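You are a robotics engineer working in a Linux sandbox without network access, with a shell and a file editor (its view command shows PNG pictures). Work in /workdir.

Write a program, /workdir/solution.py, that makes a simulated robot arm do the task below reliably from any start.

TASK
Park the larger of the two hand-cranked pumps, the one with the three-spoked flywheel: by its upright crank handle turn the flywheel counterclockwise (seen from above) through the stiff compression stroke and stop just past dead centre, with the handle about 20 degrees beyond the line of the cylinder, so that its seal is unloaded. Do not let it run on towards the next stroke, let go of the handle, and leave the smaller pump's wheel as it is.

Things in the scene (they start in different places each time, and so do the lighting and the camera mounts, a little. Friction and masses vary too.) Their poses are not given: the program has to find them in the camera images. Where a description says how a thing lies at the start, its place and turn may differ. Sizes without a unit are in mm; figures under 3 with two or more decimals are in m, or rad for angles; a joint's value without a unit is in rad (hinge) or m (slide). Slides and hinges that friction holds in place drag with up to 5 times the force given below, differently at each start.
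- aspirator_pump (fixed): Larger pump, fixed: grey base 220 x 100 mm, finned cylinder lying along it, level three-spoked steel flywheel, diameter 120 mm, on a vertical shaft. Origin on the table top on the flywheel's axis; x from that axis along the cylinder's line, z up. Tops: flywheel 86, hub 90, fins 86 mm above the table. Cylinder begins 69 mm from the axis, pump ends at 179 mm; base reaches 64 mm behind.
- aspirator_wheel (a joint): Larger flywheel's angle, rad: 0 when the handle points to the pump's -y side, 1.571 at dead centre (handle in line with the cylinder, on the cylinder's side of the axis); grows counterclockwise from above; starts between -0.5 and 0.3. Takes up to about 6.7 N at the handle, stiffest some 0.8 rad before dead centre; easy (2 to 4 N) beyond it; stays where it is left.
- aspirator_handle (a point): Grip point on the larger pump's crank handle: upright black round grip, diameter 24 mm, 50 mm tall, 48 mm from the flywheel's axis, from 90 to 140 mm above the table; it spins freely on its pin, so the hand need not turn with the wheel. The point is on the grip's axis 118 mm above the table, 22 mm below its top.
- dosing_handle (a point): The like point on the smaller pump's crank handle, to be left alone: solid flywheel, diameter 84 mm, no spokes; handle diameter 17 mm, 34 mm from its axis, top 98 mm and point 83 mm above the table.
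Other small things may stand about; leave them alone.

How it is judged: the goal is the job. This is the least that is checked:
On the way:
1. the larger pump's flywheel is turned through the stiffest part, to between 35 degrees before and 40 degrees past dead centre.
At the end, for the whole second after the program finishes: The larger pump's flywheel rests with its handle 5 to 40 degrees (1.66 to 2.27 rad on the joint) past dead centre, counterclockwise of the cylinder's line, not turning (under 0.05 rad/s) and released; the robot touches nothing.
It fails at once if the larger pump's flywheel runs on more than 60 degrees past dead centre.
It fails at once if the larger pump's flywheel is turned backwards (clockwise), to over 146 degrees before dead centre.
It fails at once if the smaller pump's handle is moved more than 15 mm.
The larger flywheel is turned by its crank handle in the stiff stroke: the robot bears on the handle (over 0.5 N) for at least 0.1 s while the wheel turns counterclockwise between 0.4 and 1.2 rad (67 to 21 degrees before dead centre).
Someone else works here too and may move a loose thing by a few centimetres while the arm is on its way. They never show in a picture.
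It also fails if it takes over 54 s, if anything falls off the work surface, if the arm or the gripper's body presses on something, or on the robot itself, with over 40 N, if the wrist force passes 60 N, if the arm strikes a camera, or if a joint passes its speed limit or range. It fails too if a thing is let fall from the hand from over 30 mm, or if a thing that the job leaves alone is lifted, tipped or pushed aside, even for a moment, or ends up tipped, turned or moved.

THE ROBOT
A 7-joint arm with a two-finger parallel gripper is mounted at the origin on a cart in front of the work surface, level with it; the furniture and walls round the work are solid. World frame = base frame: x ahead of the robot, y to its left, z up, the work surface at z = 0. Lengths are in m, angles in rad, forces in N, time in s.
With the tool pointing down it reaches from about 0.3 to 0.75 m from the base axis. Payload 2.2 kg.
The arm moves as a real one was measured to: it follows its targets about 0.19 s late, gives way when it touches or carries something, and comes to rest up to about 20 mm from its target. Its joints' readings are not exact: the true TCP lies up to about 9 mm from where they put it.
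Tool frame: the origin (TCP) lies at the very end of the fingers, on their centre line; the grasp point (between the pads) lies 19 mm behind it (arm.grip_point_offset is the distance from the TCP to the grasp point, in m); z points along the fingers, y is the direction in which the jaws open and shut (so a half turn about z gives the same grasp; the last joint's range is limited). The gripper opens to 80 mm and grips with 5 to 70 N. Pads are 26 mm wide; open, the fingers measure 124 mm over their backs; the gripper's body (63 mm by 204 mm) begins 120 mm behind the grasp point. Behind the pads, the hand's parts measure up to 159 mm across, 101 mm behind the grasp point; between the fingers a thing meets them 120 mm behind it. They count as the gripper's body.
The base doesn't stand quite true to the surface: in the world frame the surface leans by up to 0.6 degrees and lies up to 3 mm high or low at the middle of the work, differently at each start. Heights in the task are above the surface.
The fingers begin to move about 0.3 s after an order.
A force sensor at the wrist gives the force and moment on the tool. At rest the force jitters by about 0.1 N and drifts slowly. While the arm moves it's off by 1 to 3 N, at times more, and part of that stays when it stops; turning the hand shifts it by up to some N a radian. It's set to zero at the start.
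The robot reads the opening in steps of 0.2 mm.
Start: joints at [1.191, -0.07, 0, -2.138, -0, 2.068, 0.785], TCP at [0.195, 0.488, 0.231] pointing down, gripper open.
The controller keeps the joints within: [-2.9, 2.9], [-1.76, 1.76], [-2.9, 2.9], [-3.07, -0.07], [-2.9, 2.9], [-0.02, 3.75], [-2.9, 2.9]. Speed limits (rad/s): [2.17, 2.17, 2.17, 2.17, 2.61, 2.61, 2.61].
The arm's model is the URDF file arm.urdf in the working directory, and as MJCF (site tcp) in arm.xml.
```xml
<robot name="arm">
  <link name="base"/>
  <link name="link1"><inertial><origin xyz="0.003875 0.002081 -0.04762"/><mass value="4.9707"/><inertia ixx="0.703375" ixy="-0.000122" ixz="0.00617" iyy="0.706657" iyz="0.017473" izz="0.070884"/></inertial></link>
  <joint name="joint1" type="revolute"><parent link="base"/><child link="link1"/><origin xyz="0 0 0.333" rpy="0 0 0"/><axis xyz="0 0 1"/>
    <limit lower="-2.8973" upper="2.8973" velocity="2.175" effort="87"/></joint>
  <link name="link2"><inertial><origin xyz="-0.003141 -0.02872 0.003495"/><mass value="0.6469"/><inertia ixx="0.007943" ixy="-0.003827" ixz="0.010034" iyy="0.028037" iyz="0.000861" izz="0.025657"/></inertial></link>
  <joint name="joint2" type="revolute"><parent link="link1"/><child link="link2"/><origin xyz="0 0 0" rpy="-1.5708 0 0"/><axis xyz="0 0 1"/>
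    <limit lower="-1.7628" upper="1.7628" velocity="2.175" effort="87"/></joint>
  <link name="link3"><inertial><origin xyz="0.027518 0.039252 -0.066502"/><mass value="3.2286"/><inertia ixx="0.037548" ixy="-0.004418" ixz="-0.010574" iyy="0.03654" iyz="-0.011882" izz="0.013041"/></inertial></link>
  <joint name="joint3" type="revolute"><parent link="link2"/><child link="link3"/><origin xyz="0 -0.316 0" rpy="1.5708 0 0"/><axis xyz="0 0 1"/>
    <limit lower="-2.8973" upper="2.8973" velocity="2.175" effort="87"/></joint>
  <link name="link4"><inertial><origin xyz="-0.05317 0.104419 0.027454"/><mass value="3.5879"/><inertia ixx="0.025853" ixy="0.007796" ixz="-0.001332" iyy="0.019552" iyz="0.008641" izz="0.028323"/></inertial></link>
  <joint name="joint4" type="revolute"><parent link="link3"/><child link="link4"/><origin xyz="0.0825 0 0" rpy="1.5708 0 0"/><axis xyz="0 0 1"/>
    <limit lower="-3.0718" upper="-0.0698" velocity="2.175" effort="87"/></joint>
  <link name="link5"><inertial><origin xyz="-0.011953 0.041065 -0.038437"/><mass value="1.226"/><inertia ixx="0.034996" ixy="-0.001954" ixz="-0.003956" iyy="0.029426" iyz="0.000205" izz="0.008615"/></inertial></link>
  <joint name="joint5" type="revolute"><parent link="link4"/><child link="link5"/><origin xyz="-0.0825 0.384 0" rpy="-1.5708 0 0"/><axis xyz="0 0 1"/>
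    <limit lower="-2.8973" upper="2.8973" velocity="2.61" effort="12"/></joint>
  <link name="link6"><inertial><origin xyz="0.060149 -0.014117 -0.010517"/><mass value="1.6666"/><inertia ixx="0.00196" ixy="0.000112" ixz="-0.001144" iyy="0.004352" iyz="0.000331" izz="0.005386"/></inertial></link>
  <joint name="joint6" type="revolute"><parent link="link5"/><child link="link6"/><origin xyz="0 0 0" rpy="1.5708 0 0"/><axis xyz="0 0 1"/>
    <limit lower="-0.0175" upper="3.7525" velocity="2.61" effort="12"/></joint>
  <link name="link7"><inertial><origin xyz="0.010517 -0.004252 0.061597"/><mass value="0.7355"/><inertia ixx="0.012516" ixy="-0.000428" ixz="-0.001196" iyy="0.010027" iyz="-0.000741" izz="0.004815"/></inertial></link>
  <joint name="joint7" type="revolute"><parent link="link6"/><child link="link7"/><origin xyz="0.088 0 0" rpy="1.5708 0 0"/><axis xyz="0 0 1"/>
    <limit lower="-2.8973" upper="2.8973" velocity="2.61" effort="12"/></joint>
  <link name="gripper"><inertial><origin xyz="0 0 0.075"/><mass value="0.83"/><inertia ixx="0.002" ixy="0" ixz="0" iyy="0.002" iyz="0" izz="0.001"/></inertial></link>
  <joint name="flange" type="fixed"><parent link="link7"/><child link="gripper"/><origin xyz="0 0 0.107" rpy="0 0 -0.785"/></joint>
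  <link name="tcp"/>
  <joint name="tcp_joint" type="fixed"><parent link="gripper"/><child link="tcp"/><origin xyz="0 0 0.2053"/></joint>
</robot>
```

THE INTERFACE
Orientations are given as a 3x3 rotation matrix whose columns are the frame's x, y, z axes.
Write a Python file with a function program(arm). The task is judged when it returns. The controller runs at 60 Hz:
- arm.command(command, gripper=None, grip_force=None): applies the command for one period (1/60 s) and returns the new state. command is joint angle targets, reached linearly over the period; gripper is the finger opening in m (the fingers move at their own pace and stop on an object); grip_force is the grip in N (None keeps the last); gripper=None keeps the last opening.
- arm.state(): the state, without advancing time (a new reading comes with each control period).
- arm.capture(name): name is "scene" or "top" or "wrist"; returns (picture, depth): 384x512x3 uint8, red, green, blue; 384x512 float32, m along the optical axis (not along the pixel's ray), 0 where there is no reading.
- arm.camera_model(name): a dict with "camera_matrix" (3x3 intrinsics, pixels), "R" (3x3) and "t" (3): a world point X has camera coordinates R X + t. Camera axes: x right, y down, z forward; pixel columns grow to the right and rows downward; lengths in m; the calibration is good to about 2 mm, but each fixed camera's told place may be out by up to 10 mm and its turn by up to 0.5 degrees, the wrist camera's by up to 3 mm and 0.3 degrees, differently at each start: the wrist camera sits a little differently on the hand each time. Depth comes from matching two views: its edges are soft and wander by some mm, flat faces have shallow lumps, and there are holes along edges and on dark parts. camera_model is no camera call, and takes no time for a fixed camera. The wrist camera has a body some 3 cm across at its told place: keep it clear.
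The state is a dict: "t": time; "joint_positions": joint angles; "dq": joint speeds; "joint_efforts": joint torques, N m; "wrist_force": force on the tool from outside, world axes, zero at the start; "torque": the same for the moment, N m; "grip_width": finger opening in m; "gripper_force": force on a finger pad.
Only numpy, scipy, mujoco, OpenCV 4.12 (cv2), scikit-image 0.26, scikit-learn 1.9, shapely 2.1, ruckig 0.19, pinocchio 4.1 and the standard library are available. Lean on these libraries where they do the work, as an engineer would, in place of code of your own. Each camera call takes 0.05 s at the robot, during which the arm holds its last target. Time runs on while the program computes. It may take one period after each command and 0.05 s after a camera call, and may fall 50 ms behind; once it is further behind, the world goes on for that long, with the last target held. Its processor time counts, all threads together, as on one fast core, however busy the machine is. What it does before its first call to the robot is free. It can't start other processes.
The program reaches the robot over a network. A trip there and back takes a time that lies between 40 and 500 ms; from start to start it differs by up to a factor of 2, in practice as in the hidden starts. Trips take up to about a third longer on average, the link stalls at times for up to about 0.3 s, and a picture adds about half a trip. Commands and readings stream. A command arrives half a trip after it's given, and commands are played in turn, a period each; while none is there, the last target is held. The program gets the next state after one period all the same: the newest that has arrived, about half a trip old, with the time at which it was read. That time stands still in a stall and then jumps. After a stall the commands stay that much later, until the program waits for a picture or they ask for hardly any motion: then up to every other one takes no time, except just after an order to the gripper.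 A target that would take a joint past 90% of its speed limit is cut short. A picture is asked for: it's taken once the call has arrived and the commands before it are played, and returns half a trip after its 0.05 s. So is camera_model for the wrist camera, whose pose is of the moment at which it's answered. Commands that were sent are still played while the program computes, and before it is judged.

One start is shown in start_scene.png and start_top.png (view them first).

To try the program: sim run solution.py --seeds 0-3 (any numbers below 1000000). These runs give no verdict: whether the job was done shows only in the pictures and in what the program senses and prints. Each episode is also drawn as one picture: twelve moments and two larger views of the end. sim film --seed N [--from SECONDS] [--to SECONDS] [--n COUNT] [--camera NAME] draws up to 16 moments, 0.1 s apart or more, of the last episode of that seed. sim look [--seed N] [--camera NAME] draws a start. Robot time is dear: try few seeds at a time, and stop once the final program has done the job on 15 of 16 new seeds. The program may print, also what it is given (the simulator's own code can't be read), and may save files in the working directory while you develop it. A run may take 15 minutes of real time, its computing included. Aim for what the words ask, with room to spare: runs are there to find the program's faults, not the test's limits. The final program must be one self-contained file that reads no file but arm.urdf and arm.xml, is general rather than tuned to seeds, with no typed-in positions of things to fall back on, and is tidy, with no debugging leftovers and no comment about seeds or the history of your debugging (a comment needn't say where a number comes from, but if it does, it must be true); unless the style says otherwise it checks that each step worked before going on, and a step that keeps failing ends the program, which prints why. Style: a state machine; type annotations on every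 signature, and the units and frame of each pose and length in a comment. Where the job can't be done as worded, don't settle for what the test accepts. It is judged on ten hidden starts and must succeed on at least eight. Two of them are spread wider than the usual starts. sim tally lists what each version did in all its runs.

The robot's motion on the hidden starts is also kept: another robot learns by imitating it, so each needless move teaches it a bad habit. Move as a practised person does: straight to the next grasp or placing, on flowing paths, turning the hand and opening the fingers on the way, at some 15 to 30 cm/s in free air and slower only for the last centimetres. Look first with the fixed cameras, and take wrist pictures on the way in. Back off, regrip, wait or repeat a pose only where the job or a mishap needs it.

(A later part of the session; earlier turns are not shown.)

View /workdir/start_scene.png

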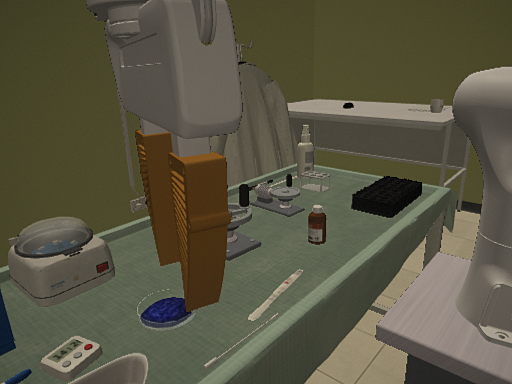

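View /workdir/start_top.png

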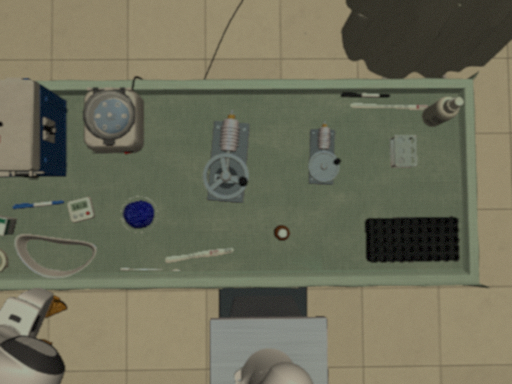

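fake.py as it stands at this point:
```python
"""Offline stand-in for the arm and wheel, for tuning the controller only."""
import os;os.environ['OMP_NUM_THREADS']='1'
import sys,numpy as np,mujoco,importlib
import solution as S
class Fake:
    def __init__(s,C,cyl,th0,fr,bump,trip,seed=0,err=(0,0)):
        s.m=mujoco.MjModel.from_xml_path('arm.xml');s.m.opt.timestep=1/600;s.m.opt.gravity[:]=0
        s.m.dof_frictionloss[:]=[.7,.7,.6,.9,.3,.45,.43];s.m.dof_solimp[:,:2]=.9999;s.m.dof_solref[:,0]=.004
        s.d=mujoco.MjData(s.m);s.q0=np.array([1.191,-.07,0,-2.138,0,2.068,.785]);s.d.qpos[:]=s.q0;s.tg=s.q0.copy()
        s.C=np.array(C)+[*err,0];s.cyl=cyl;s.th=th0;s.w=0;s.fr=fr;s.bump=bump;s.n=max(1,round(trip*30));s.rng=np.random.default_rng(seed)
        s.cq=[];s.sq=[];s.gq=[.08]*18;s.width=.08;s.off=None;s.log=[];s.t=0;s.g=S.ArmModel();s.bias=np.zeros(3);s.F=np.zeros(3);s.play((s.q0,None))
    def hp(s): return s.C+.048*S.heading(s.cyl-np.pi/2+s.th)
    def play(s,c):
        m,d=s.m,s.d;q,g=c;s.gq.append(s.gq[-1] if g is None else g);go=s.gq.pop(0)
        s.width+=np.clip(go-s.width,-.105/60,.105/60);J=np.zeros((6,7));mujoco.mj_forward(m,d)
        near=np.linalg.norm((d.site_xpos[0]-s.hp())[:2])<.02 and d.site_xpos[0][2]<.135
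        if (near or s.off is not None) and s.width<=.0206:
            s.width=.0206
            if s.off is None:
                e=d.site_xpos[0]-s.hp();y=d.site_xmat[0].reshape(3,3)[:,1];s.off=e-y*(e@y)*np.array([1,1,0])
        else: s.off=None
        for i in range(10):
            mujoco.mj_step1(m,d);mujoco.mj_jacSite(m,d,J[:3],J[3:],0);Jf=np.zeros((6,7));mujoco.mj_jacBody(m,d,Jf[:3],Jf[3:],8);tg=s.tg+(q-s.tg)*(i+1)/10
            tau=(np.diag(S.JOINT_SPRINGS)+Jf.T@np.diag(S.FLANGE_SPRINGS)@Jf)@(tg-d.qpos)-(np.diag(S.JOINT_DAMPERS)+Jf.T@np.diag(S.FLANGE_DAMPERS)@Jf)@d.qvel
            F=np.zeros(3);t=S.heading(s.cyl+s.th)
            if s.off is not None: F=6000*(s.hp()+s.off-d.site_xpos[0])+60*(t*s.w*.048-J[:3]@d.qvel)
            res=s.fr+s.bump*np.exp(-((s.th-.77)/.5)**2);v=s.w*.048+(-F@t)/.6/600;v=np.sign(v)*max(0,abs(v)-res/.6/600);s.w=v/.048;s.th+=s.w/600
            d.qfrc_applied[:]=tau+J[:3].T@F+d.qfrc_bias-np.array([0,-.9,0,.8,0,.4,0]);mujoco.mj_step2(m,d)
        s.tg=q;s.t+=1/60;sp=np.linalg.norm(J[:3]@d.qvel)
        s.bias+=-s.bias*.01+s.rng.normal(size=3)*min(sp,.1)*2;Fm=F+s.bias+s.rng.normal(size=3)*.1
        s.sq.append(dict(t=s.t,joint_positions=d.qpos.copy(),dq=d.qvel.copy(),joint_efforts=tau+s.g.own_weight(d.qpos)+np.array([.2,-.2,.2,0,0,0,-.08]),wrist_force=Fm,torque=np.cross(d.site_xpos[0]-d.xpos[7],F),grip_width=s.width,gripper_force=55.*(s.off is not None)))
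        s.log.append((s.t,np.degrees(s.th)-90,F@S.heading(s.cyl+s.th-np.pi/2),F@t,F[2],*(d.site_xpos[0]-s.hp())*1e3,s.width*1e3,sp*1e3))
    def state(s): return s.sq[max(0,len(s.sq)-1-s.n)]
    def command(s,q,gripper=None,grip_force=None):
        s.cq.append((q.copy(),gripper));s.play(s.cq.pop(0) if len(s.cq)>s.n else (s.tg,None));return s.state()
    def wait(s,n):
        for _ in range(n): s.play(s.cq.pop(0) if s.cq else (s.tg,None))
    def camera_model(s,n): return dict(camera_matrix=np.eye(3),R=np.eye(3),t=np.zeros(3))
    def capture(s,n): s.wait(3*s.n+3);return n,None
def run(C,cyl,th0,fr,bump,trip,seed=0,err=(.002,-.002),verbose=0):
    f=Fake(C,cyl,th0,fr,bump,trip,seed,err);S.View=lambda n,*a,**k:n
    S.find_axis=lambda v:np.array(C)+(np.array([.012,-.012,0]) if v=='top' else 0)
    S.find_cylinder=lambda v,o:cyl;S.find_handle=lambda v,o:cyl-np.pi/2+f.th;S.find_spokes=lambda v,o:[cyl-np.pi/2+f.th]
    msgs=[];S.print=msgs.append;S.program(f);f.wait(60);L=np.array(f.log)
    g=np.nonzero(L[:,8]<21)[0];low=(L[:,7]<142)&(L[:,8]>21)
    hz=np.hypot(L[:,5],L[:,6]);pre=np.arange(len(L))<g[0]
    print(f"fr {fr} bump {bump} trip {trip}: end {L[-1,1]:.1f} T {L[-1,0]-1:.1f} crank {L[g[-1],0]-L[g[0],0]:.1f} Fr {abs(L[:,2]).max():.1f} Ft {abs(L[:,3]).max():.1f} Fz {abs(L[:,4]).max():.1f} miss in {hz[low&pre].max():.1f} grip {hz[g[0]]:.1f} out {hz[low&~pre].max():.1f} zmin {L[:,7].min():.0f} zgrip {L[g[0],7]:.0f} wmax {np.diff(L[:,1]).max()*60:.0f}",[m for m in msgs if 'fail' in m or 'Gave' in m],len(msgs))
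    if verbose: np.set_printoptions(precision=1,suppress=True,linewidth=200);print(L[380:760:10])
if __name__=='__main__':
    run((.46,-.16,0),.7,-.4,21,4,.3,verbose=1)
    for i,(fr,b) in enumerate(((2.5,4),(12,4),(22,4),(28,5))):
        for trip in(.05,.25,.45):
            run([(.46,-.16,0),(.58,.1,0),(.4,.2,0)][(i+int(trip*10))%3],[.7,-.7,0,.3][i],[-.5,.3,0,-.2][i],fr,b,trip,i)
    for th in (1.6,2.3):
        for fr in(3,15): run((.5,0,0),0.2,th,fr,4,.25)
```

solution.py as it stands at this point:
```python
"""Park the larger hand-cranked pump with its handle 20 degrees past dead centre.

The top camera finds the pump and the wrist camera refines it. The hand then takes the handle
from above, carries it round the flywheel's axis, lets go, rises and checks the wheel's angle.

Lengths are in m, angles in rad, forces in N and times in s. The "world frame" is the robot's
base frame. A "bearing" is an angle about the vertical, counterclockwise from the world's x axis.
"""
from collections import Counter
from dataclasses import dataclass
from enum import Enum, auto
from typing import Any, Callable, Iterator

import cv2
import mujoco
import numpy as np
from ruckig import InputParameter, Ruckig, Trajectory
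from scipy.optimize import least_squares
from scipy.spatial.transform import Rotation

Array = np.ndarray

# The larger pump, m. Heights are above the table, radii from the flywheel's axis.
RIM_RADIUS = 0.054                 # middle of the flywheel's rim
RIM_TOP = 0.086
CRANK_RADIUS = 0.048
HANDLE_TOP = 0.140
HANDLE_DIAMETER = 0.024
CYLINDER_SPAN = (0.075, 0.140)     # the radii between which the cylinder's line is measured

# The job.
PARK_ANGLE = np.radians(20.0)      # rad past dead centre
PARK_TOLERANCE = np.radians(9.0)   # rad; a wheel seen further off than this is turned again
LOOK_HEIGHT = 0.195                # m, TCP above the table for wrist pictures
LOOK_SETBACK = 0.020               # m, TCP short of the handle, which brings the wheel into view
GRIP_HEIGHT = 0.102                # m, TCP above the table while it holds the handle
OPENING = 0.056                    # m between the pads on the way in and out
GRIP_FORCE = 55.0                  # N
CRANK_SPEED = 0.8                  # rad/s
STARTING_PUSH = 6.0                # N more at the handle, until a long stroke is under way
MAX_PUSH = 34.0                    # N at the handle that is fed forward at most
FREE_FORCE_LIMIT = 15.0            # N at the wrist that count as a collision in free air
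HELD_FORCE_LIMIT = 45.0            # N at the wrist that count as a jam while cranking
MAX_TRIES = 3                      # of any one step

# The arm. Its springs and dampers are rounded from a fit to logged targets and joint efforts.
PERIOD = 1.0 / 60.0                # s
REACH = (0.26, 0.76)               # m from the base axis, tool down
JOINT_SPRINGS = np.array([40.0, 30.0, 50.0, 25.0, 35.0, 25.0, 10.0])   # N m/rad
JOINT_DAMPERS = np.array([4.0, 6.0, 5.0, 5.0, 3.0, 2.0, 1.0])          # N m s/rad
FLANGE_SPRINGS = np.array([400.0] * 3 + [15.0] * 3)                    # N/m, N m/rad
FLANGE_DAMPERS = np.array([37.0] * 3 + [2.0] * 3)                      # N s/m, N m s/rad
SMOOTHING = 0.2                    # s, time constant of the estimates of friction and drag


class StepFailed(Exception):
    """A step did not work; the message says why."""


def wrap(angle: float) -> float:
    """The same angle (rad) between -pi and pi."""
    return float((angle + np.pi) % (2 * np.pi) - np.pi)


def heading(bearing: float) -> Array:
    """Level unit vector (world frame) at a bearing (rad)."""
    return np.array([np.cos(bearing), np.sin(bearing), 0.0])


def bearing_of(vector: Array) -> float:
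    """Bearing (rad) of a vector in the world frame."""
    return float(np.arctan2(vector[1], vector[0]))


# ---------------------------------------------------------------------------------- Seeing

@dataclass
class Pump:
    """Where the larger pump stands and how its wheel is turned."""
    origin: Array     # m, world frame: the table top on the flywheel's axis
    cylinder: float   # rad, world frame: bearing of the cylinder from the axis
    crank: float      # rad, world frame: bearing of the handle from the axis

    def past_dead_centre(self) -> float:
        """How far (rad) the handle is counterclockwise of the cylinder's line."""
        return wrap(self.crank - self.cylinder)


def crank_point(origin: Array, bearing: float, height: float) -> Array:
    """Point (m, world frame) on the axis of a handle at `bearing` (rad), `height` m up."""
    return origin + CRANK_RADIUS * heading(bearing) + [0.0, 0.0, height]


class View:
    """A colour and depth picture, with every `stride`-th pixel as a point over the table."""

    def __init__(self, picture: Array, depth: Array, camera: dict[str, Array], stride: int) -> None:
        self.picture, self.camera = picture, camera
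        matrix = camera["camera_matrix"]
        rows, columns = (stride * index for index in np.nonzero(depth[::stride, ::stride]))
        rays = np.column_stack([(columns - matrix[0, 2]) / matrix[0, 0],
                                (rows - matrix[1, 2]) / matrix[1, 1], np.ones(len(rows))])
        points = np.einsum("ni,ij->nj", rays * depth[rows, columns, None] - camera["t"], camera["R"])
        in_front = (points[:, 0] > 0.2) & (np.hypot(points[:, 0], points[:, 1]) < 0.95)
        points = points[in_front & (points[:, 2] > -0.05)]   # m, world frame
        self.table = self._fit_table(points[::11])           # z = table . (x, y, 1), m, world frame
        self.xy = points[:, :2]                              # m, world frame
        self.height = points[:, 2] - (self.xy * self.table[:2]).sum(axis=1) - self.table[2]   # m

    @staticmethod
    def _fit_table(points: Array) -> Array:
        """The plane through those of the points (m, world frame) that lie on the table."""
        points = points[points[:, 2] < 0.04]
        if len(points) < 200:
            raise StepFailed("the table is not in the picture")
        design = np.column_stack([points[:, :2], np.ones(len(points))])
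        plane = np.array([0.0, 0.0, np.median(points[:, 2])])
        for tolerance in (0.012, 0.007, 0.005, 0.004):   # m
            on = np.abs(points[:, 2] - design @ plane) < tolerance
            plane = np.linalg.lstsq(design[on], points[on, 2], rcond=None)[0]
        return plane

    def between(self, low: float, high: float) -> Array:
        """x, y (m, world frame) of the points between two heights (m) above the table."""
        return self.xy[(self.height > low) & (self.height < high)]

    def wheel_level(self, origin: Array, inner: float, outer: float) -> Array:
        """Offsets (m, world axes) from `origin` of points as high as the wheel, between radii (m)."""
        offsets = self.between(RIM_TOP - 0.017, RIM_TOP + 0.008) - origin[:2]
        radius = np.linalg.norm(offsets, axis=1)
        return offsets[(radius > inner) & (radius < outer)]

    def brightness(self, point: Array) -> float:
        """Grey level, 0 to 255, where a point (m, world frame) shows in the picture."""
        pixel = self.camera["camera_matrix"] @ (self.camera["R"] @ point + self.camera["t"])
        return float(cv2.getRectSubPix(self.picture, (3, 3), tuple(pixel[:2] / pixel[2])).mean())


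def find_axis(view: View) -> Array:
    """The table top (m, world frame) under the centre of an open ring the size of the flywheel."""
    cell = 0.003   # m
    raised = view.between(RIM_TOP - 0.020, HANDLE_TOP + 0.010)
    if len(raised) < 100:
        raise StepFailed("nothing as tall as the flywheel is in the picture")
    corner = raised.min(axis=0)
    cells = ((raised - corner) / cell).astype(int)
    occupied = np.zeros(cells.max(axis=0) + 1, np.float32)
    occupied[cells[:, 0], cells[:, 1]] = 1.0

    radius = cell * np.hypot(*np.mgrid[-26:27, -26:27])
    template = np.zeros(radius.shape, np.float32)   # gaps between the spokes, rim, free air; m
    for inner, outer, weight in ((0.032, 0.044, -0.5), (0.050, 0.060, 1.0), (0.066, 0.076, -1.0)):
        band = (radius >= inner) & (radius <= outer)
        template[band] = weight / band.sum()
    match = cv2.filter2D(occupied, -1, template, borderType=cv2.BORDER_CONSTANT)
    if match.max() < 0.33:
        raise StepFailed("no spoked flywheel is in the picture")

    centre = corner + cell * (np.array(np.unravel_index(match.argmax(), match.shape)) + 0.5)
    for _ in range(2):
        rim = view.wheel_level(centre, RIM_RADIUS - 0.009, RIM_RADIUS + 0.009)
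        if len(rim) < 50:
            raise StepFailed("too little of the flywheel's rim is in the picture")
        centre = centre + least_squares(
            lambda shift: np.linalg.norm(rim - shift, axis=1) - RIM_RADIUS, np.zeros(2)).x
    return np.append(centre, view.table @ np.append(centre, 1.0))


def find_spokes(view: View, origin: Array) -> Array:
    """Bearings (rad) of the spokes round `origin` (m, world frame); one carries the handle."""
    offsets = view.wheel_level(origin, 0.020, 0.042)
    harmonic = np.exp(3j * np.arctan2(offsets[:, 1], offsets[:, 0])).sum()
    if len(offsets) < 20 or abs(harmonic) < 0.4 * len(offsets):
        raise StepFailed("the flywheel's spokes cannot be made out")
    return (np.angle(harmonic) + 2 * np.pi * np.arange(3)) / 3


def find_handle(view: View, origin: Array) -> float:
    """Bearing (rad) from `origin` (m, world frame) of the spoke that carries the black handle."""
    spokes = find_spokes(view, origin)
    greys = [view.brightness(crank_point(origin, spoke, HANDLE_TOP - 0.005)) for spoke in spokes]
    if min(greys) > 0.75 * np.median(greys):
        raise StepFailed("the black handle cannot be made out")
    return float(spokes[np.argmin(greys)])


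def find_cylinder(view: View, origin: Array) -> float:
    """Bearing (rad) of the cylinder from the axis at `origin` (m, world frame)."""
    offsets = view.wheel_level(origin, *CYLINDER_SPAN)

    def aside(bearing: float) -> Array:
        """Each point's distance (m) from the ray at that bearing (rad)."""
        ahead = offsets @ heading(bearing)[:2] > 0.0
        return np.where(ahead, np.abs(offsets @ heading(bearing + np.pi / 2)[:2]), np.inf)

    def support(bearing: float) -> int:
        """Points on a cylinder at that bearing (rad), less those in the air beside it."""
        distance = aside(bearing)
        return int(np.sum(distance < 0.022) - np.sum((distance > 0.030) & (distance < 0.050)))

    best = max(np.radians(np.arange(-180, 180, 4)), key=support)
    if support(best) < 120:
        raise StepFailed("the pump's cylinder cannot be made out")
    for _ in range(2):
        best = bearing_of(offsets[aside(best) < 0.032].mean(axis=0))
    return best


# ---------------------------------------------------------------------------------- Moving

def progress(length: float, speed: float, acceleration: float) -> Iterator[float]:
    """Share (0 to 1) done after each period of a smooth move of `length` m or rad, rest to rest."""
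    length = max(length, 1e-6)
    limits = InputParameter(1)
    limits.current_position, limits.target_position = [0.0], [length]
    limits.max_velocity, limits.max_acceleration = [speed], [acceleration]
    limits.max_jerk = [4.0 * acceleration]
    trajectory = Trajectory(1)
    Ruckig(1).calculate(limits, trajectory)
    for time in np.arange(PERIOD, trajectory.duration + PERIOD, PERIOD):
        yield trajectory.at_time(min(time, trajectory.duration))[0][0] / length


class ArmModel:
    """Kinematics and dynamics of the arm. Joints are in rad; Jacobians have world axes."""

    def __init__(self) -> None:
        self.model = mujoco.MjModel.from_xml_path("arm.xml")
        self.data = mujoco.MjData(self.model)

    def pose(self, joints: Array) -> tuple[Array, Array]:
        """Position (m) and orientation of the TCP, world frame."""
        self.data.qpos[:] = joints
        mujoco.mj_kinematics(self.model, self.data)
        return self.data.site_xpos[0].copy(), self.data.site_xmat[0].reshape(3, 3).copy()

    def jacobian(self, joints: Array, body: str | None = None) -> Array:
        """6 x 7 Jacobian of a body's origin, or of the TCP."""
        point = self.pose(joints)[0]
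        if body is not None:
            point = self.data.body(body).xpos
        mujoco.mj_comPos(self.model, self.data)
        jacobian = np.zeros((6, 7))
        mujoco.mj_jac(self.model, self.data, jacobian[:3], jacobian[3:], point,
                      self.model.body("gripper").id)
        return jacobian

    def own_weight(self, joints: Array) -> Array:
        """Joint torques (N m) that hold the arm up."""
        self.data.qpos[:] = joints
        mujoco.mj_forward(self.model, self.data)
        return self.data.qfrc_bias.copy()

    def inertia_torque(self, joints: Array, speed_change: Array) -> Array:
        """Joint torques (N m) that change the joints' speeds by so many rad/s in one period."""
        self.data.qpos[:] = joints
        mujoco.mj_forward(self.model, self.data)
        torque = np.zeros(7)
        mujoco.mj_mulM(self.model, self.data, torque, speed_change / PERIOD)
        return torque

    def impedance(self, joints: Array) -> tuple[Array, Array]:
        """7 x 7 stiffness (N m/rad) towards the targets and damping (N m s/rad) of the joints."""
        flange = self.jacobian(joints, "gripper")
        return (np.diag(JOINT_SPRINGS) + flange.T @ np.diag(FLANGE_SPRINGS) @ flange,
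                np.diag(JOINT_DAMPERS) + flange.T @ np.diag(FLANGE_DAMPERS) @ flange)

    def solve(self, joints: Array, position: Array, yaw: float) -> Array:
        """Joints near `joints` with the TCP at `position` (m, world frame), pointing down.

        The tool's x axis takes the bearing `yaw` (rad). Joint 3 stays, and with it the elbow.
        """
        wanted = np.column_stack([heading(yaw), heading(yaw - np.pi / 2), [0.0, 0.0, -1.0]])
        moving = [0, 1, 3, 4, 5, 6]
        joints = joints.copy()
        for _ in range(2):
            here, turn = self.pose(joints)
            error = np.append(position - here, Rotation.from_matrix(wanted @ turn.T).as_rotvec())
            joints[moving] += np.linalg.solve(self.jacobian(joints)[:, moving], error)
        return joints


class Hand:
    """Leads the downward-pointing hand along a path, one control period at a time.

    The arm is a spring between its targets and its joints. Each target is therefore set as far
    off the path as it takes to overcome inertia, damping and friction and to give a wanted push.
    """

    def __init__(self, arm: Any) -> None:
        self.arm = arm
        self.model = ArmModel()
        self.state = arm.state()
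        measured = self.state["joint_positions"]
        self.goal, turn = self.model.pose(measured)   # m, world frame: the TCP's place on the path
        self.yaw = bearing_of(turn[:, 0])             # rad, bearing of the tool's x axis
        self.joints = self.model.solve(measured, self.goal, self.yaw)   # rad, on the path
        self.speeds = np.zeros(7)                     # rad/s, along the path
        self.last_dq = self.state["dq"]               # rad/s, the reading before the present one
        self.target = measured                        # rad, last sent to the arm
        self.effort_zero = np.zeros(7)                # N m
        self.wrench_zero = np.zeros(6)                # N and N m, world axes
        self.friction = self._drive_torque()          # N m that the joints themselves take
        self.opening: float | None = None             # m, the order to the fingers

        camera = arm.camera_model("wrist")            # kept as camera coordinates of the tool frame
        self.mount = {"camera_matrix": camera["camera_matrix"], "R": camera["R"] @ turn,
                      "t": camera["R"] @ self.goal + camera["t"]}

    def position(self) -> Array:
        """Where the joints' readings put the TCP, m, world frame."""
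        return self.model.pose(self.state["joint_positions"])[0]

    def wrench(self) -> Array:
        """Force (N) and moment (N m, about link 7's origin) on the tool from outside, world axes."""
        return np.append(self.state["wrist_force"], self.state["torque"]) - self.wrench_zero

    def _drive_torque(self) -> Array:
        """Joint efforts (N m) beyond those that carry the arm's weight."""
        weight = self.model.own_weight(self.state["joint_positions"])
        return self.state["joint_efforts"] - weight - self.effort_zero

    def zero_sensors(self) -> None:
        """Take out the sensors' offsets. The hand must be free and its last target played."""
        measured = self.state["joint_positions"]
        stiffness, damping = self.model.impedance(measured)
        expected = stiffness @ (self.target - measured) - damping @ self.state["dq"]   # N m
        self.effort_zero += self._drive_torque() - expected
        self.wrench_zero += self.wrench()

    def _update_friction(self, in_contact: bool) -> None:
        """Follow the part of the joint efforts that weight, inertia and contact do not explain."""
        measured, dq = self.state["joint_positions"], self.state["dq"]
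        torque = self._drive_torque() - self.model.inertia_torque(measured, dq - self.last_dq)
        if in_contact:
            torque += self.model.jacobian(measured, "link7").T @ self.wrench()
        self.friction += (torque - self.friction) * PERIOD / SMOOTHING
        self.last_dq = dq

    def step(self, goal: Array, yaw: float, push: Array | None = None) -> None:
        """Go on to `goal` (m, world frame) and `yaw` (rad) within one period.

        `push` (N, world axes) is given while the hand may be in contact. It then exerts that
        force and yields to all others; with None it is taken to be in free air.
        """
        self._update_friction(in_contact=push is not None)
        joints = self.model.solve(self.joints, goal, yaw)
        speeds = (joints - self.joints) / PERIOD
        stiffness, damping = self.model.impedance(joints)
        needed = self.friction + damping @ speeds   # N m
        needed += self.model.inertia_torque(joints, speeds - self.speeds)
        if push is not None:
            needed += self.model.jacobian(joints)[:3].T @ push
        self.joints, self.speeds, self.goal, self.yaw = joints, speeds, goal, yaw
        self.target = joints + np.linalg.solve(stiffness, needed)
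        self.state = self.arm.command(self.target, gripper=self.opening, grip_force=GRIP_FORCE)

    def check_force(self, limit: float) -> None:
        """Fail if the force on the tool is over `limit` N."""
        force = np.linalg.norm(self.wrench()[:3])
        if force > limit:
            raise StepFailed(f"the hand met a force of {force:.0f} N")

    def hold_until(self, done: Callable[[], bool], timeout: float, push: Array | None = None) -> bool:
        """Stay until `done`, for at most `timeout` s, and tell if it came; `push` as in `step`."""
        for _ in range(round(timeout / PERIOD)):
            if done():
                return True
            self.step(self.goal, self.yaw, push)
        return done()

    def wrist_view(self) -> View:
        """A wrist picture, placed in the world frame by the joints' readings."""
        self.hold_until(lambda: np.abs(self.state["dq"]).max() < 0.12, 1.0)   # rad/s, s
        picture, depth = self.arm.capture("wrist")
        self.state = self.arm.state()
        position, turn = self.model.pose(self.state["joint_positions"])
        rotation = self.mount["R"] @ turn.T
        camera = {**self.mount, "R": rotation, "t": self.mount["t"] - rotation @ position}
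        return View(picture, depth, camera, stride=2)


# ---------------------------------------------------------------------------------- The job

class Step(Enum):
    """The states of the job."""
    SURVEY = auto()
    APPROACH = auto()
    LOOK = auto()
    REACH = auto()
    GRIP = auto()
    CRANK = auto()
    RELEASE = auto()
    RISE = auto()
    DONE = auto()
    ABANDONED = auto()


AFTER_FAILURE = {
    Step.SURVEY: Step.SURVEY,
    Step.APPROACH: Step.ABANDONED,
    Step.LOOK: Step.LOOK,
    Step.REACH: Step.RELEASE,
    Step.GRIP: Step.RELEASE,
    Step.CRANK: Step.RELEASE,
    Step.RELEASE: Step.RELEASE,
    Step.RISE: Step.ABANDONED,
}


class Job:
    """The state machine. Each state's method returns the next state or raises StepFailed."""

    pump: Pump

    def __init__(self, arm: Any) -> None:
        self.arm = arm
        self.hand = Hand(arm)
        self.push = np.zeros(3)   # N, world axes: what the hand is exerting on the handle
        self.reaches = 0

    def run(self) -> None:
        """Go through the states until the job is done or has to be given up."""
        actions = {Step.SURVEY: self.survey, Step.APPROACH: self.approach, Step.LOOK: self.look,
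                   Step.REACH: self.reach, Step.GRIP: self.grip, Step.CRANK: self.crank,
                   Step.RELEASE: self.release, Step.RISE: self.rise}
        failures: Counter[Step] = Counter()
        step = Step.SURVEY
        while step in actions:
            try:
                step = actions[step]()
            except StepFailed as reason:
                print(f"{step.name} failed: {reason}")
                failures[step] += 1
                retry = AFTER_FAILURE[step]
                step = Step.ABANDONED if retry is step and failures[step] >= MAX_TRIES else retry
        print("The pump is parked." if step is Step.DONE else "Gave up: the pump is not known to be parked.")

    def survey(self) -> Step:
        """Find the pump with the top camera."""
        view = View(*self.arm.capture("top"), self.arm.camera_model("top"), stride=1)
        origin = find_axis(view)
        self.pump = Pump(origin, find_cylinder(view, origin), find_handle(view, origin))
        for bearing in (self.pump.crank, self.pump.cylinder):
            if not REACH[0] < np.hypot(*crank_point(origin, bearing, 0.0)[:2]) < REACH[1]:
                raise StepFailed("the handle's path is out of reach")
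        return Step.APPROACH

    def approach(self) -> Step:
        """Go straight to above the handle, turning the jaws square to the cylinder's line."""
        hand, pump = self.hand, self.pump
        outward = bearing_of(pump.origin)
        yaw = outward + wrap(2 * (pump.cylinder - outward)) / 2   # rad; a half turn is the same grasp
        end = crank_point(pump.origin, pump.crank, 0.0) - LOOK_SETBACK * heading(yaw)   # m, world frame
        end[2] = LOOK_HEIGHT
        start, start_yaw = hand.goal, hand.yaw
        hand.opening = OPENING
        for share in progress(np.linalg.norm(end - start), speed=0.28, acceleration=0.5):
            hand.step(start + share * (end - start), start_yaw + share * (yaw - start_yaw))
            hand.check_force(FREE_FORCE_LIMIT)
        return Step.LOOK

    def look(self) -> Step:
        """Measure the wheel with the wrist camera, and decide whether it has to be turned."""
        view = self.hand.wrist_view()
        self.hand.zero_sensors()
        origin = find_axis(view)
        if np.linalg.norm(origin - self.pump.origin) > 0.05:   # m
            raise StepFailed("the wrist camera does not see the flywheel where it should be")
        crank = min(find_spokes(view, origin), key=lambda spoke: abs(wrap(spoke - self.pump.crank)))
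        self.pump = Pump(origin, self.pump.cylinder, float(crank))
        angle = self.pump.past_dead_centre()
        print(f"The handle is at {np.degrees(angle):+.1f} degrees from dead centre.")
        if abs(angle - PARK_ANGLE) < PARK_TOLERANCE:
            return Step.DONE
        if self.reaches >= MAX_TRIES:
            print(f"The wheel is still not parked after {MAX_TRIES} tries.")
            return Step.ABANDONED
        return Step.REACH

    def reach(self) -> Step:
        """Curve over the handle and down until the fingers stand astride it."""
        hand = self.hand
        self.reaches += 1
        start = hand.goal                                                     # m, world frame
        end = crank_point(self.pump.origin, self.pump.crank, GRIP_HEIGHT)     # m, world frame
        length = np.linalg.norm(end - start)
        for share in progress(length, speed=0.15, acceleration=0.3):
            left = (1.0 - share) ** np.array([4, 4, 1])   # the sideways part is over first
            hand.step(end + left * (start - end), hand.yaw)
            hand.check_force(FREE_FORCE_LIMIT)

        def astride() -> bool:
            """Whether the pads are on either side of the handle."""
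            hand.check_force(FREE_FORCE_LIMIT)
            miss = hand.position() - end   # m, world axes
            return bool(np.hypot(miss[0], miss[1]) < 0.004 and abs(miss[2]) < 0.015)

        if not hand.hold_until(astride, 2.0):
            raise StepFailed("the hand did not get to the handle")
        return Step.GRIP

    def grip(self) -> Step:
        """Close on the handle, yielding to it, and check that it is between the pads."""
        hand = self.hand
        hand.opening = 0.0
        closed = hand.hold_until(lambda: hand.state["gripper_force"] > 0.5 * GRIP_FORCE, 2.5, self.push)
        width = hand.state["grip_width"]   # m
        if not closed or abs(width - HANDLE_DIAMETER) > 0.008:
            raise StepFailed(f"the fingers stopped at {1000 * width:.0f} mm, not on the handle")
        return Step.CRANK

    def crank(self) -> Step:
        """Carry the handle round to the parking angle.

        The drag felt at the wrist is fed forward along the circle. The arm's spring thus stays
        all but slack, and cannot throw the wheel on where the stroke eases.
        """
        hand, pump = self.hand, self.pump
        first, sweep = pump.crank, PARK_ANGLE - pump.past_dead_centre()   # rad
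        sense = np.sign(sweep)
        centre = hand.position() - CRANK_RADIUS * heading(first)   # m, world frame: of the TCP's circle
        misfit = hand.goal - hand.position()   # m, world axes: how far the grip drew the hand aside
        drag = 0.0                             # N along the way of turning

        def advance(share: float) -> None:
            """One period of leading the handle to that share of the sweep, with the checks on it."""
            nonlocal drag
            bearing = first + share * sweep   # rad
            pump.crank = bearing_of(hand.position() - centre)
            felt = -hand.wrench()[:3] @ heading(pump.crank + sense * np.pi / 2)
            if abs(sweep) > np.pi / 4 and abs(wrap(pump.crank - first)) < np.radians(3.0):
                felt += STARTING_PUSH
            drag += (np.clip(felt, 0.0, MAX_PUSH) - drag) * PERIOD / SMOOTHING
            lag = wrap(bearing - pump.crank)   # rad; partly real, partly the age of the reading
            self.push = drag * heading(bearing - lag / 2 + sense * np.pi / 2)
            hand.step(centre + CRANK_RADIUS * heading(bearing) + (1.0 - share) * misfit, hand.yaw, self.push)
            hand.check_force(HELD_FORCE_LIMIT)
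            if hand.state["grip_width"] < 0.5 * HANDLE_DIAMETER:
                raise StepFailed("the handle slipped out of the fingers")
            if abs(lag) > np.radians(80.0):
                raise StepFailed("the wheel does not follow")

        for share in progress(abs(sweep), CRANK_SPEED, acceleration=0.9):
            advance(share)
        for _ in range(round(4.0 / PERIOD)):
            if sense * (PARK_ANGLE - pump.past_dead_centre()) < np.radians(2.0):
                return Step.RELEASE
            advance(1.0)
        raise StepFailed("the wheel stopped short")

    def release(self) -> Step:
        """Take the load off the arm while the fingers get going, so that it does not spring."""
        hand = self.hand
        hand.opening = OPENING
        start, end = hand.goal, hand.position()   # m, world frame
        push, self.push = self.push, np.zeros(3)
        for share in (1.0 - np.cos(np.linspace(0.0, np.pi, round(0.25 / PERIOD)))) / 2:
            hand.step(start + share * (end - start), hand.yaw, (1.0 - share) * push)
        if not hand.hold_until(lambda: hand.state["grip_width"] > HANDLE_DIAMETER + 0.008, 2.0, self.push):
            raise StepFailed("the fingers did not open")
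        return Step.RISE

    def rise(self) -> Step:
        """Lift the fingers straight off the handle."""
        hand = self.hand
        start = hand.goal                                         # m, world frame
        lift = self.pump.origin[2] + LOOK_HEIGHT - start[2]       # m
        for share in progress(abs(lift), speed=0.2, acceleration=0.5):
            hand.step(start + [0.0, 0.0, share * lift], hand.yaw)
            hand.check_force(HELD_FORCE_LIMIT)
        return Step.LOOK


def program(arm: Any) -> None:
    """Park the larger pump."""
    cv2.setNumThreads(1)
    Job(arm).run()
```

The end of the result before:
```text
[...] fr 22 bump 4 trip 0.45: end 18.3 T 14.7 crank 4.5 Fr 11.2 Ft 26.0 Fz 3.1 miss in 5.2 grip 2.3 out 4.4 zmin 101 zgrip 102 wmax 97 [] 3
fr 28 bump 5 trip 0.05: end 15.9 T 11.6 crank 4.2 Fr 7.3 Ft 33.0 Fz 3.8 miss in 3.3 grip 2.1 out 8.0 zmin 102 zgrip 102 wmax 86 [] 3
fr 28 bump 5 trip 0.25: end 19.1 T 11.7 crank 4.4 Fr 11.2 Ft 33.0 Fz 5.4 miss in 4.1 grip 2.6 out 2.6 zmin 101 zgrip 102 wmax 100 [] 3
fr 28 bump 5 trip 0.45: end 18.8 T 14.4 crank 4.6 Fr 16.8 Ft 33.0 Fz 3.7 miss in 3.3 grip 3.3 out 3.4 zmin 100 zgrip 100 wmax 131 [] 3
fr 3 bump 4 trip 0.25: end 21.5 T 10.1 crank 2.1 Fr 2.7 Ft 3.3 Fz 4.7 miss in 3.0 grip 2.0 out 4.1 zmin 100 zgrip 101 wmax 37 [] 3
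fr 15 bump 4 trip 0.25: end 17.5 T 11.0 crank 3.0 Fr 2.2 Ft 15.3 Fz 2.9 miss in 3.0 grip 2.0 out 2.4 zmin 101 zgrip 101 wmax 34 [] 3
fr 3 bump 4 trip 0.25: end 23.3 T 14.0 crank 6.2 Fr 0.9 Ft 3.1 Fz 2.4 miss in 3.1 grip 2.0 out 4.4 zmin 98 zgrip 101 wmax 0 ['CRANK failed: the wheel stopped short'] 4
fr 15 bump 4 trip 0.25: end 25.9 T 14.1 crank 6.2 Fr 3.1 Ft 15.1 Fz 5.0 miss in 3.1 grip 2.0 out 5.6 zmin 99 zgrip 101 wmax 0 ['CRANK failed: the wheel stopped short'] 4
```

```bash
cd /workdir; cat > f2.py <<'E'
from fake import *
o=S.Hand.step
def st(h,g,y,p=None):
    o(h,g,y,p)
    if p is not None and len(h.arm.log)%12==0:
        e=(g-h.position())*1e3;print(round(h.arm.t,1),np.round(h.arm.log[-1][1:4],1),'err',e.round(1),'push',p.round(1),'F',h.wrench()[:3].round(1),'fr',h.friction.round(2))
S.Hand.step=st
run((.5,0,0),0.,2.3,15,4,.25)
run((.46,-.16,0),0,-.5,2.5,4,.25)
E
python f2.py
```

```text
5.4 [41.8  0.   0. ] err [-0.8 -0.2  0. ] push [0. 0. 0.] F [ 1.2 -2.4 -0.7] fr [-0.16 -0.08 -0.37 -0.1   0.37  0.81  0.43]
5.6 [41.8  0.   0. ] err [-0.6 -0.3  0.4] push [0. 0. 0.] F [ 1.6 -2.3 -0.8] fr [-0.6   0.06 -0.85 -0.12  0.42  0.8   0.43]
5.8 [41.8  0.   0. ] err [-0.2 -0.4  0.7] push [0. 0. 0.] F [ 1.6 -2.3 -0.6] fr [-1.1   0.18 -1.38 -0.13  0.43  0.78  0.42]
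6.0 [41.8  0.4  0.5] err [-0.2  0.7  0.8] push [0. 0. 0.] F [ 1.5 -2.  -0.9] fr [-1.34  0.28 -1.58 -0.09  0.43  0.78  0.38]
6.2 [41.8  0.2  0.3] err [-0.2  2.1  1. ] push [ 0. -0.  0.] F [ 1.6 -1.3 -0.5] fr [-1.43  0.36 -1.59 -0.02  0.42  0.77  0.33]
6.4 [41.8  0.2  0.4] err [0.2 1.6 1. ] push [ 0. -0.  0.] F [ 1.9 -1.2 -0.7] fr [-1.5   0.38 -1.58  0.08  0.42  0.77  0.29]
6.6 [41.8  0.5  1.1] err [ 1.6 -0.3  0.9] push [ 0. -0.  0.] F [ 1.9 -1.4 -0.4] fr [-1.6   0.44 -1.59  0.23  0.42  0.77  0.23]
6.8 [41.8  1.2  2.4] err [ 3.9 -3.7  0.8] push [ 0. -0.  0.] F [ 1.8 -0.1  0.1] fr [-1.67  0.48 -1.51  0.58  0.42  0.76  0.15]
7.0 [41.8  0.7  5. ] err [ 6.3 -7.9  0.6] push [ 0. -0.  0.] F [1.3 1.4 0.5] fr [-1.67  0.51 -1.26  1.17  0.42  0.76  0.  ]
7.2 [41.8  0.2  7.3] err [  7.5 -11.5   0.6] push [ 0.7 -1.1  0. ] F [-1.7  3.   2. ] fr [-1.66  0.55 -0.85  1.51  0.41  0.47 -0.22]
7.4 [41.8  1.1  9.4] err [  8.2 -13.6   0.5] push [ 1.7 -2.9  0. ] F [-2.7  4.7  1.8] fr [-1.64  0.55 -0.5   1.66  0.41  0.08 -0.36]
7.6 [41.8  1.7 11.3] err [  8.4 -14.    0.4] push [ 2.6 -4.6  0. ] F [-3.2  6.7  1.5] fr [-1.63  0.6  -0.37  1.69  0.41 -0.07 -0.4 ]
7.8 [41.8  2.2 13.1] err [  8.2 -13.7   0.4] push [ 3.6 -6.3  0. ] F [-4.1  8.5  1.4] fr [-1.66  0.59 -0.35  1.73  0.41 -0.12 -0.42]
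8.0 [41.8  2.6 14.8] err [  8.1 -13.4   0.4] push [ 4.5 -8.   0. ] F [-4.7 10.2  1.2] fr [-1.64  0.61 -0.31  1.74  0.41 -0.13 -0.43]
8.2 [40.5  2.8 15. ] err [  7.9 -13.2   0.4] push [ 5.4 -9.6  0. ] F [-5.5 11.4  1.4] fr [-1.62  0.64 -0.29  1.72  0.4  -0.15 -0.43]
8.4 [36.6  2.2 15. ] err [  6.8 -11.7   0.3] push [  5.7 -10.5   0. ] F [-5.  11.8  0.6] fr [-1.58  0.66 -0.36  1.72  0.28 -0.04 -0.43]
8.6 [33.   1.7 15. ] err [ 4.7 -8.9  0.2] push [  5.4 -11.    0. ] F [-4.5 11.7  0.4] fr [-1.57  0.61 -0.54  1.77  0.06  0.15 -0.43]
8.8 [31.1  1.7 15. ] err [ 3.4 -6.7  0.2] push [  5.1 -11.2   0. ] F [-3.9 12.   0.2] fr [-1.59  0.58 -0.79  1.82 -0.11  0.37 -0.43]
9.0 [30.1  1.3 15. ] err [ 2.8 -5.7  0.1] push [  5.1 -11.5   0. ] F [-3.7 12.3  0.2] fr [-1.53  0.61 -0.97  1.8  -0.17  0.58 -0.39]
9.2 [28.2  0.5 15. ] err [ 2.3 -4.8  0.2] push [  5.  -11.5   0. ] F [-4.1 11.9  0.2] fr [-1.54  0.59 -1.22  1.74 -0.19  0.7  -0.35]
9.4 [26.3  0.2 15. ] err [ 1.4 -3.3  0.2] push [  4.7 -11.6   0. ] F [-3.7 12.2  0.4] fr [-1.5   0.59 -1.35  1.6  -0.2   0.74 -0.31]
9.6 [25.6  0.2 15. ] err [ 0.9 -2.2  0.2] push [  4.6 -11.7   0. ] F [-3.6 11.9  0.2] fr [-1.34  0.64 -1.36  1.42 -0.21  0.75 -0.28]
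9.8 [25.4  0.2 15. ] err [ 0.7 -1.8  0.2] push [  4.6 -11.8   0. ] F [-3.4 12.2  0.3] fr [-1.23  0.67 -1.39  1.24 -0.21  0.75 -0.26]
10.0 [25.3  0.2 15. ] err [ 0.7 -1.7  0.2] push [  4.5 -11.8   0. ] F [-3.3 12.2  0.4] fr [-1.08  0.67 -1.39  1.07 -0.21  0.75 -0.23]
10.2 [25.2  0.2 15. ] err [ 0.7 -1.6  0.3] push [  4.5 -11.8   0. ] F [-3.5 12.3  0.3] fr [-0.94  0.68 -1.4   0.92 -0.21  0.75 -0.2 ]
10.4 [25.2  0.2 15. ] err [ 0.6 -1.6  0.2] push [  4.5 -11.8   0. ] F [-3.5 12.3  0.5] fr [-0.78  0.7  -1.38  0.74 -0.21  0.74 -0.17]
10.6 [25.1  0.2 15. ] err [ 0.6 -1.5  0.2] push [  4.3 -11.3   0. ] F [-3.5 12.4  0.4] fr [-0.63  0.68 -1.38  0.6  -0.21  0.75 -0.15]
10.8 [25.1 -0.6 11. ] err [-0.  0.  0.] push [ 0. -0.  0.] F [-3.5 12.2  0.5] fr [-0.51  0.7  -1.4   0.45 -0.21  0.74 -0.12]
11.0 [25.1  0.   0. ] err [ 0.3 -1.4  0.2] push [0. 0. 0.] F [-1.2  3.1  2. ] fr [-0.24  0.53 -1.26  0.19 -0.15  0.67 -0.05]
11.2 [25.1  0.   0. ] err [-1.  -0.3  0.5] push [0. 0. 0.] F [ 3.1 -1.  -1.4] fr [-0.1   0.41 -1.23  0.03 -0.17  0.6   0.01]
fr 15 bump 4 trip 0.25: end 25.1 T 12.9 crank 5.0 Fr 2.8 Ft 15.1 Fz 3.7 miss in 3.2 grip 1.8 out 5.1 zmin 99 zgrip 101 wmax 0 [] 3
6.0 [-118.6    0.     0. ] err [-0.4 -0.4 -0.3] push [0. 0. 0.] F [-0.3 -1.3 -0.2] fr [ 0.32 -0.14 -0.23 -0.09  0.31  0.84  0.42]
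6.2 [-118.6    0.     0. ] err [-0.3 -0.5 -0.1] push [0. 0. 0.] F [-0.  -1.2 -0.2] fr [ 0.14 -0.11 -0.53 -0.07  0.32  0.84  0.43]
6.4 [-118.6    0.     0. ] err [-0.2 -0.5  0.2] push [0. 0. 0.] F [ 0.4 -1.3 -0.4] fr [-0.11 -0.06 -0.91 -0.02  0.34  0.83  0.43]
6.6 [-1.187e+02  1.500e+00  1.000e-01] err [0.1 0.2 0.3] push [0. 0. 0.] F [ 0.6 -1.7 -0.3] fr [-0.22 -0.   -1.09  0.06  0.35  0.83  0.42]
6.8 [-1.187e+02 -5.000e-01  1.000e-01] err [0.5 2.2 0.5] push [ 1.3 -0.7  0. ] F [ 1.4 -0.9 -0.2] fr [-0.19  0.06 -1.04  0.16  0.3   0.8   0.36]
7.0 [-118.7   -0.3   -1.9] err [1.  1.8 0.5] push [ 2.9 -1.6  0. ] F [ 1.2 -1.4 -0.1] fr [-0.04  0.03 -0.91  0.38  0.34  0.81  0.33]
7.2 [-1.178e+02 -1.000e-01 -2.600e+00] err [2.6 1.  0.5] push [ 4.4 -2.2  0. ] F [-1.1 -0.4 -0. ] fr [ 0.02  0.12 -0.84  0.65  0.32  0.81  0.29]
7.4 [-112.6   -0.4   -2.6] err [4.8 0.1 0.4] push [ 5.6 -2.4  0. ] F [-1.2 -0.8 -0.3] fr [ 0.01  0.13 -0.83  1.34  0.3   0.81  0.26]
7.6 [-102.1   -1.4   -2.5] err [4.7 0.8 0.2] push [ 2.6 -0.8  0. ] F [-0.7 -0.5 -1.7] fr [ 0.02  0.23 -0.81  1.72  0.28  0.8   0.22]
7.8 [-93.9  -1.4  -2.7] err [3.  1.9 0.5] push [ 1.3 -0.2  0. ] F [-0.9 -0.2  0.4] fr [ 0.    0.2  -0.76  1.93  0.35  0.59  0.22]
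8.0 [-90.9  -0.9  -2.9] err [5.5 2.1 0.6] push [1.1 0.  0. ] F [-1.1 -0.8  0.8] fr [ 0.    0.26 -0.71  1.97  0.38  0.14  0.24]
8.2 [-86.5  -0.5  -3.1] err [10.7  3.1  0.5] push [1.2 0.1 0. ] F [-1.3 -1.5  0.7] fr [ 0.02  0.3  -0.71  1.96  0.37 -0.02  0.31]
8.4 [-78.8  -0.2  -3.6] err [13.1  5.   0.5] push [1.5 0.4 0. ] F [-1.7 -2.1  0.6] fr [ 0.02  0.32 -0.77  1.93  0.34 -0.08  0.39]
8.6 [-70.8  -0.   -4.4] err [13.2  7.2  0.5] push [1.9 0.8 0. ] F [-2.  -3.3  1.2] fr [-0.01  0.23 -0.88  2.02  0.23 -0.08  0.41]
8.8 [-62.9  -0.1  -5.3] err [13.   9.4  0.4] push [2.5 1.5 0. ] F [-2.9 -3.9  0.9] fr [-0.03  0.17 -1.02  2.1   0.07 -0.07  0.42]
9.0 [-54.9  -0.3  -6.1] err [12.3 11.8  0.4] push [3.1 2.6 0. ] F [-3.3 -4.8  0.6] fr [ 0.03  0.21 -1.13  2.02 -0.11 -0.09  0.43]
9.2 [-45.6  -0.4  -6.5] err [11.  13.9  0.3] push [3.5 3.9 0. ] F [-3.4 -6.5  0.8] fr [-0.07  0.19 -1.31  2.12 -0.17 -0.08  0.43]
9.4 [-34.3  -1.1  -5.9] err [ 8.3 14.9  0.3] push [3.3 5.3 0. ] F [-2.4 -6.9  0.4] fr [-0.15  0.09 -1.41  2.25 -0.19 -0.03  0.43]
9.6 [-20.9  -1.7  -4.4] err [ 4.8 14.1  0.2] push [2.5 6.2 0. ] F [-1.5 -6.7 -0.4] fr [-0.15  0.25 -1.33  2.15 -0.07 -0.03  0.43]
9.8 [-6.5 -3.1 -3. ] err [ 1.4 11.   0.2] push [1.1 6.2 0. ] F [-1.  -5.4  0.2] fr [-0.17  0.29 -1.11  2.04  0.18 -0.03  0.43]
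10.0 [ 3.7 -3.6 -2.6] err [-0.7  6.9  0.6] push [-0.1  5.6  0. ] F [-2.  -5.1  3.2] fr [-0.21 -0.31 -0.86  1.88  0.33 -0.06  0.43]
10.2 [ 9.  -3.1 -2.6] err [-1.2  5.6  0.5] push [-0.8  5.4  0. ] F [-1.5 -5.4  2.3] fr [-0.32 -0.91 -0.78  1.42  0.39 -0.07  0.43]
10.4 [14.9 -0.7 -2.6] err [-1.4  5.4  0.3] push [-1.2  5.3  0. ] F [-0.1 -5.5  1.2] fr [-0.34 -1.08 -0.65  0.65  0.41 -0.06  0.43]
10.6 [22.8  0.1 -2.4] err [-0.3  1.9  0.1] push [-1.7  5.2  0. ] F [ 2.1 -4.9 -0.3] fr [-0.37 -1.09 -0.52  0.32  0.42  0.25  0.43]
10.8 [26.3  0.  -2.5] err [ 1.7 -3.1  0.1] push [-2.1  5.1  0. ] F [ 2.9 -4.7  0.3] fr [-0.34 -1.14 -0.44  0.31  0.42  0.6   0.43]
11.0 [26.3 -0.1 -2.2] err [ 1.5 -2.7  0.1] push [-1.3  3.1  0. ] F [ 2.9 -4.4  0.6] fr [-0.27 -1.23 -0.33  0.35  0.4   0.75  0.43]
11.2 [27.5 -1.  -1.8] err [ 0.1 -0.3  0.1] push [0. 0. 0.] F [ 3.2 -4.7  0.8] fr [-0.28 -1.24 -0.31  0.35  0.39  0.8   0.43]
11.4 [27.5  0.   0. ] err [ 0.2 -0.7 -0.1] push [0. 0. 0.] F [ 1.3 -1.8  0.1] fr [-0.62 -1.22 -0.76  0.38  0.1   0.82  0.43]
fr 2.5 bump 4 trip 0.25: end 27.5 T 13.3 crank 4.8 Fr 4.0 Ft 6.5 Fz 3.9 miss in 3.0 grip 2.7 out 3.1 zmin 101 zgrip 102 wmax 74 [] 3
```

```bash
cd /workdir; python - <<'E'
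s=open('solution.py').read()
def rep(a,b,n=1):
    global s
    assert s.count(a)==n,(a,s.count(a))
    s=s.replace(a,b)
a=s.index("    def wrench(");b=s.index("    def _drive_torque")
s=s[:a]+'''    def force(self) -> Array:
        """Force on the tool from outside, N, world axes."""
        return self.state["wrist_force"] - self.force_zero

'''+s[b:]
rep('self.wrench_zero = np.zeros(6)                # N and N m, world axes','self.force_zero = np.zeros(3)                 # N, world axes')
rep("self.wrench_zero += self.wrench()","self.force_zero += self.force()")
rep('self.model.jacobian(measured, "link7").T @ self.wrench()','self.model.jacobian(measured)[:3].T @ self.force()')
rep("self.wrench()[:3]","self.force()");rep("hand.wrench()[:3]","hand.force()")
rep("np.clip(felt, 0.0, MAX_PUSH)","min(felt, MAX_PUSH)")
open('solution.py','w').write(s)
s=open('fake.py').read().replace("gripper_force=55.*(s.off is not None)","gripper_force=55.*(s.held>12)").replace("        s.tg=q;","        s.held=getattr(s,'held',0)+1 if s.off is not None else 0\n        s.tg=q;").replace(",verbose=1","");open('fake.py','w').write(s)
E
python fake.py
```

```text
fr 21 bump 4 trip 0.3: end 16.4 T 13.7 crank 4.9 Fr 7.0 Ft 25.0 Fz 3.7 miss in 3.5 grip 3.4 out 3.4 zmin 101 zgrip 102 wmax 97 [] 3
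fr 2.5 bump 4 trip 0.05: end 18.1 T 12.2 crank 4.8 Fr 9.4 Ft 6.5 Fz 4.0 miss in 3.4 grip 2.6 out 3.9 zmin 102 zgrip 102 wmax 71 [] 3
fr 2.5 bump 4 trip 0.25: end 21.2 T 12.3 crank 5.0 Fr 4.8 Ft 6.5 Fz 3.8 miss in 4.2 grip 4.2 out 9.5 zmin 102 zgrip 102 wmax 71 [] 3
fr 2.5 bump 4 trip 0.45: end 21.7 T 14.9 crank 5.2 Fr 7.0 Ft 6.5 Fz 3.2 miss in 3.3 grip 2.8 out 7.5 zmin 99 zgrip 100 wmax 84 [] 3
fr 12 bump 4 trip 0.05: end 18.8 T 10.4 crank 3.8 Fr 6.6 Ft 16.0 Fz 3.4 miss in 2.8 grip 2.0 out 5.0 zmin 102 zgrip 103 wmax 64 [] 3
fr 12 bump 4 trip 0.25: end 19.0 T 12.4 crank 4.0 Fr 12.9 Ft 15.9 Fz 3.1 miss in 3.9 grip 4.0 out 3.0 zmin 99 zgrip 101 wmax 87 [] 3
fr 12 bump 4 trip 0.45: end 18.9 T 13.0 crank 4.2 Fr 6.4 Ft 16.0 Fz 4.0 miss in 3.0 grip 2.6 out 2.9 zmin 101 zgrip 102 wmax 83 [] 3
fr 22 bump 4 trip 0.05: end 16.0 T 10.2 crank 4.1 Fr 4.5 Ft 26.0 Fz 2.8 miss in 5.0 grip 4.8 out 5.9 zmin 100 zgrip 100 wmax 66 [] 3
fr 22 bump 4 trip 0.25: end 15.7 T 12.3 crank 4.3 Fr 13.4 Ft 26.0 Fz 3.0 miss in 4.9 grip 4.9 out 5.4 zmin 101 zgrip 101 wmax 81 [] 3
fr 22 bump 4 trip 0.45: end 15.9 T 14.8 crank 4.7 Fr 10.8 Ft 26.0 Fz 3.9 miss in 5.2 grip 2.2 out 5.4 zmin 101 zgrip 102 wmax 93 [] 3
fr 28 bump 5 trip 0.05: end 15.7 T 11.8 crank 4.4 Fr 7.8 Ft 33.0 Fz 3.9 miss in 3.3 grip 2.6 out 9.7 zmin 100 zgrip 102 wmax 86 [] 3
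fr 28 bump 5 trip 0.25: end 14.7 T 11.9 crank 4.6 Fr 12.1 Ft 33.0 Fz 5.3 miss in 4.1 grip 2.5 out 3.0 zmin 101 zgrip 102 wmax 94 [] 3
fr 28 bump 5 trip 0.45: end 21.0 T 14.6 crank 4.8 Fr 18.1 Ft 33.0 Fz 4.0 miss in 3.4 grip 3.4 out 6.8 zmin 100 zgrip 101 wmax 132 [] 3
fr 3 bump 4 trip 0.25: end 18.3 T 10.8 crank 2.8 Fr 2.9 Ft 3.3 Fz 3.7 miss in 2.7 grip 0.5 out 4.5 zmin 101 zgrip 102 wmax 31 [] 3
fr 15 bump 4 trip 0.25: end 16.8 T 12.1 crank 4.1 Fr 1.5 Ft 15.3 Fz 2.4 miss in 2.7 grip 0.5 out 5.2 zmin 101 zgrip 102 wmax 30 [] 3
fr 3 bump 4 trip 0.25: end 20.1 T 10.2 crank 2.4 Fr 2.8 Ft 3.1 Fz 3.0 miss in 3.0 grip 0.8 out 6.7 zmin 101 zgrip 102 wmax 0 [] 3
fr 15 bump 4 trip 0.25: end 22.1 T 11.5 crank 3.6 Fr 3.9 Ft 15.1 Fz 3.5 miss in 3.0 grip 0.8 out 7.3 zmin 101 zgrip 102 wmax 0 [] 3
```

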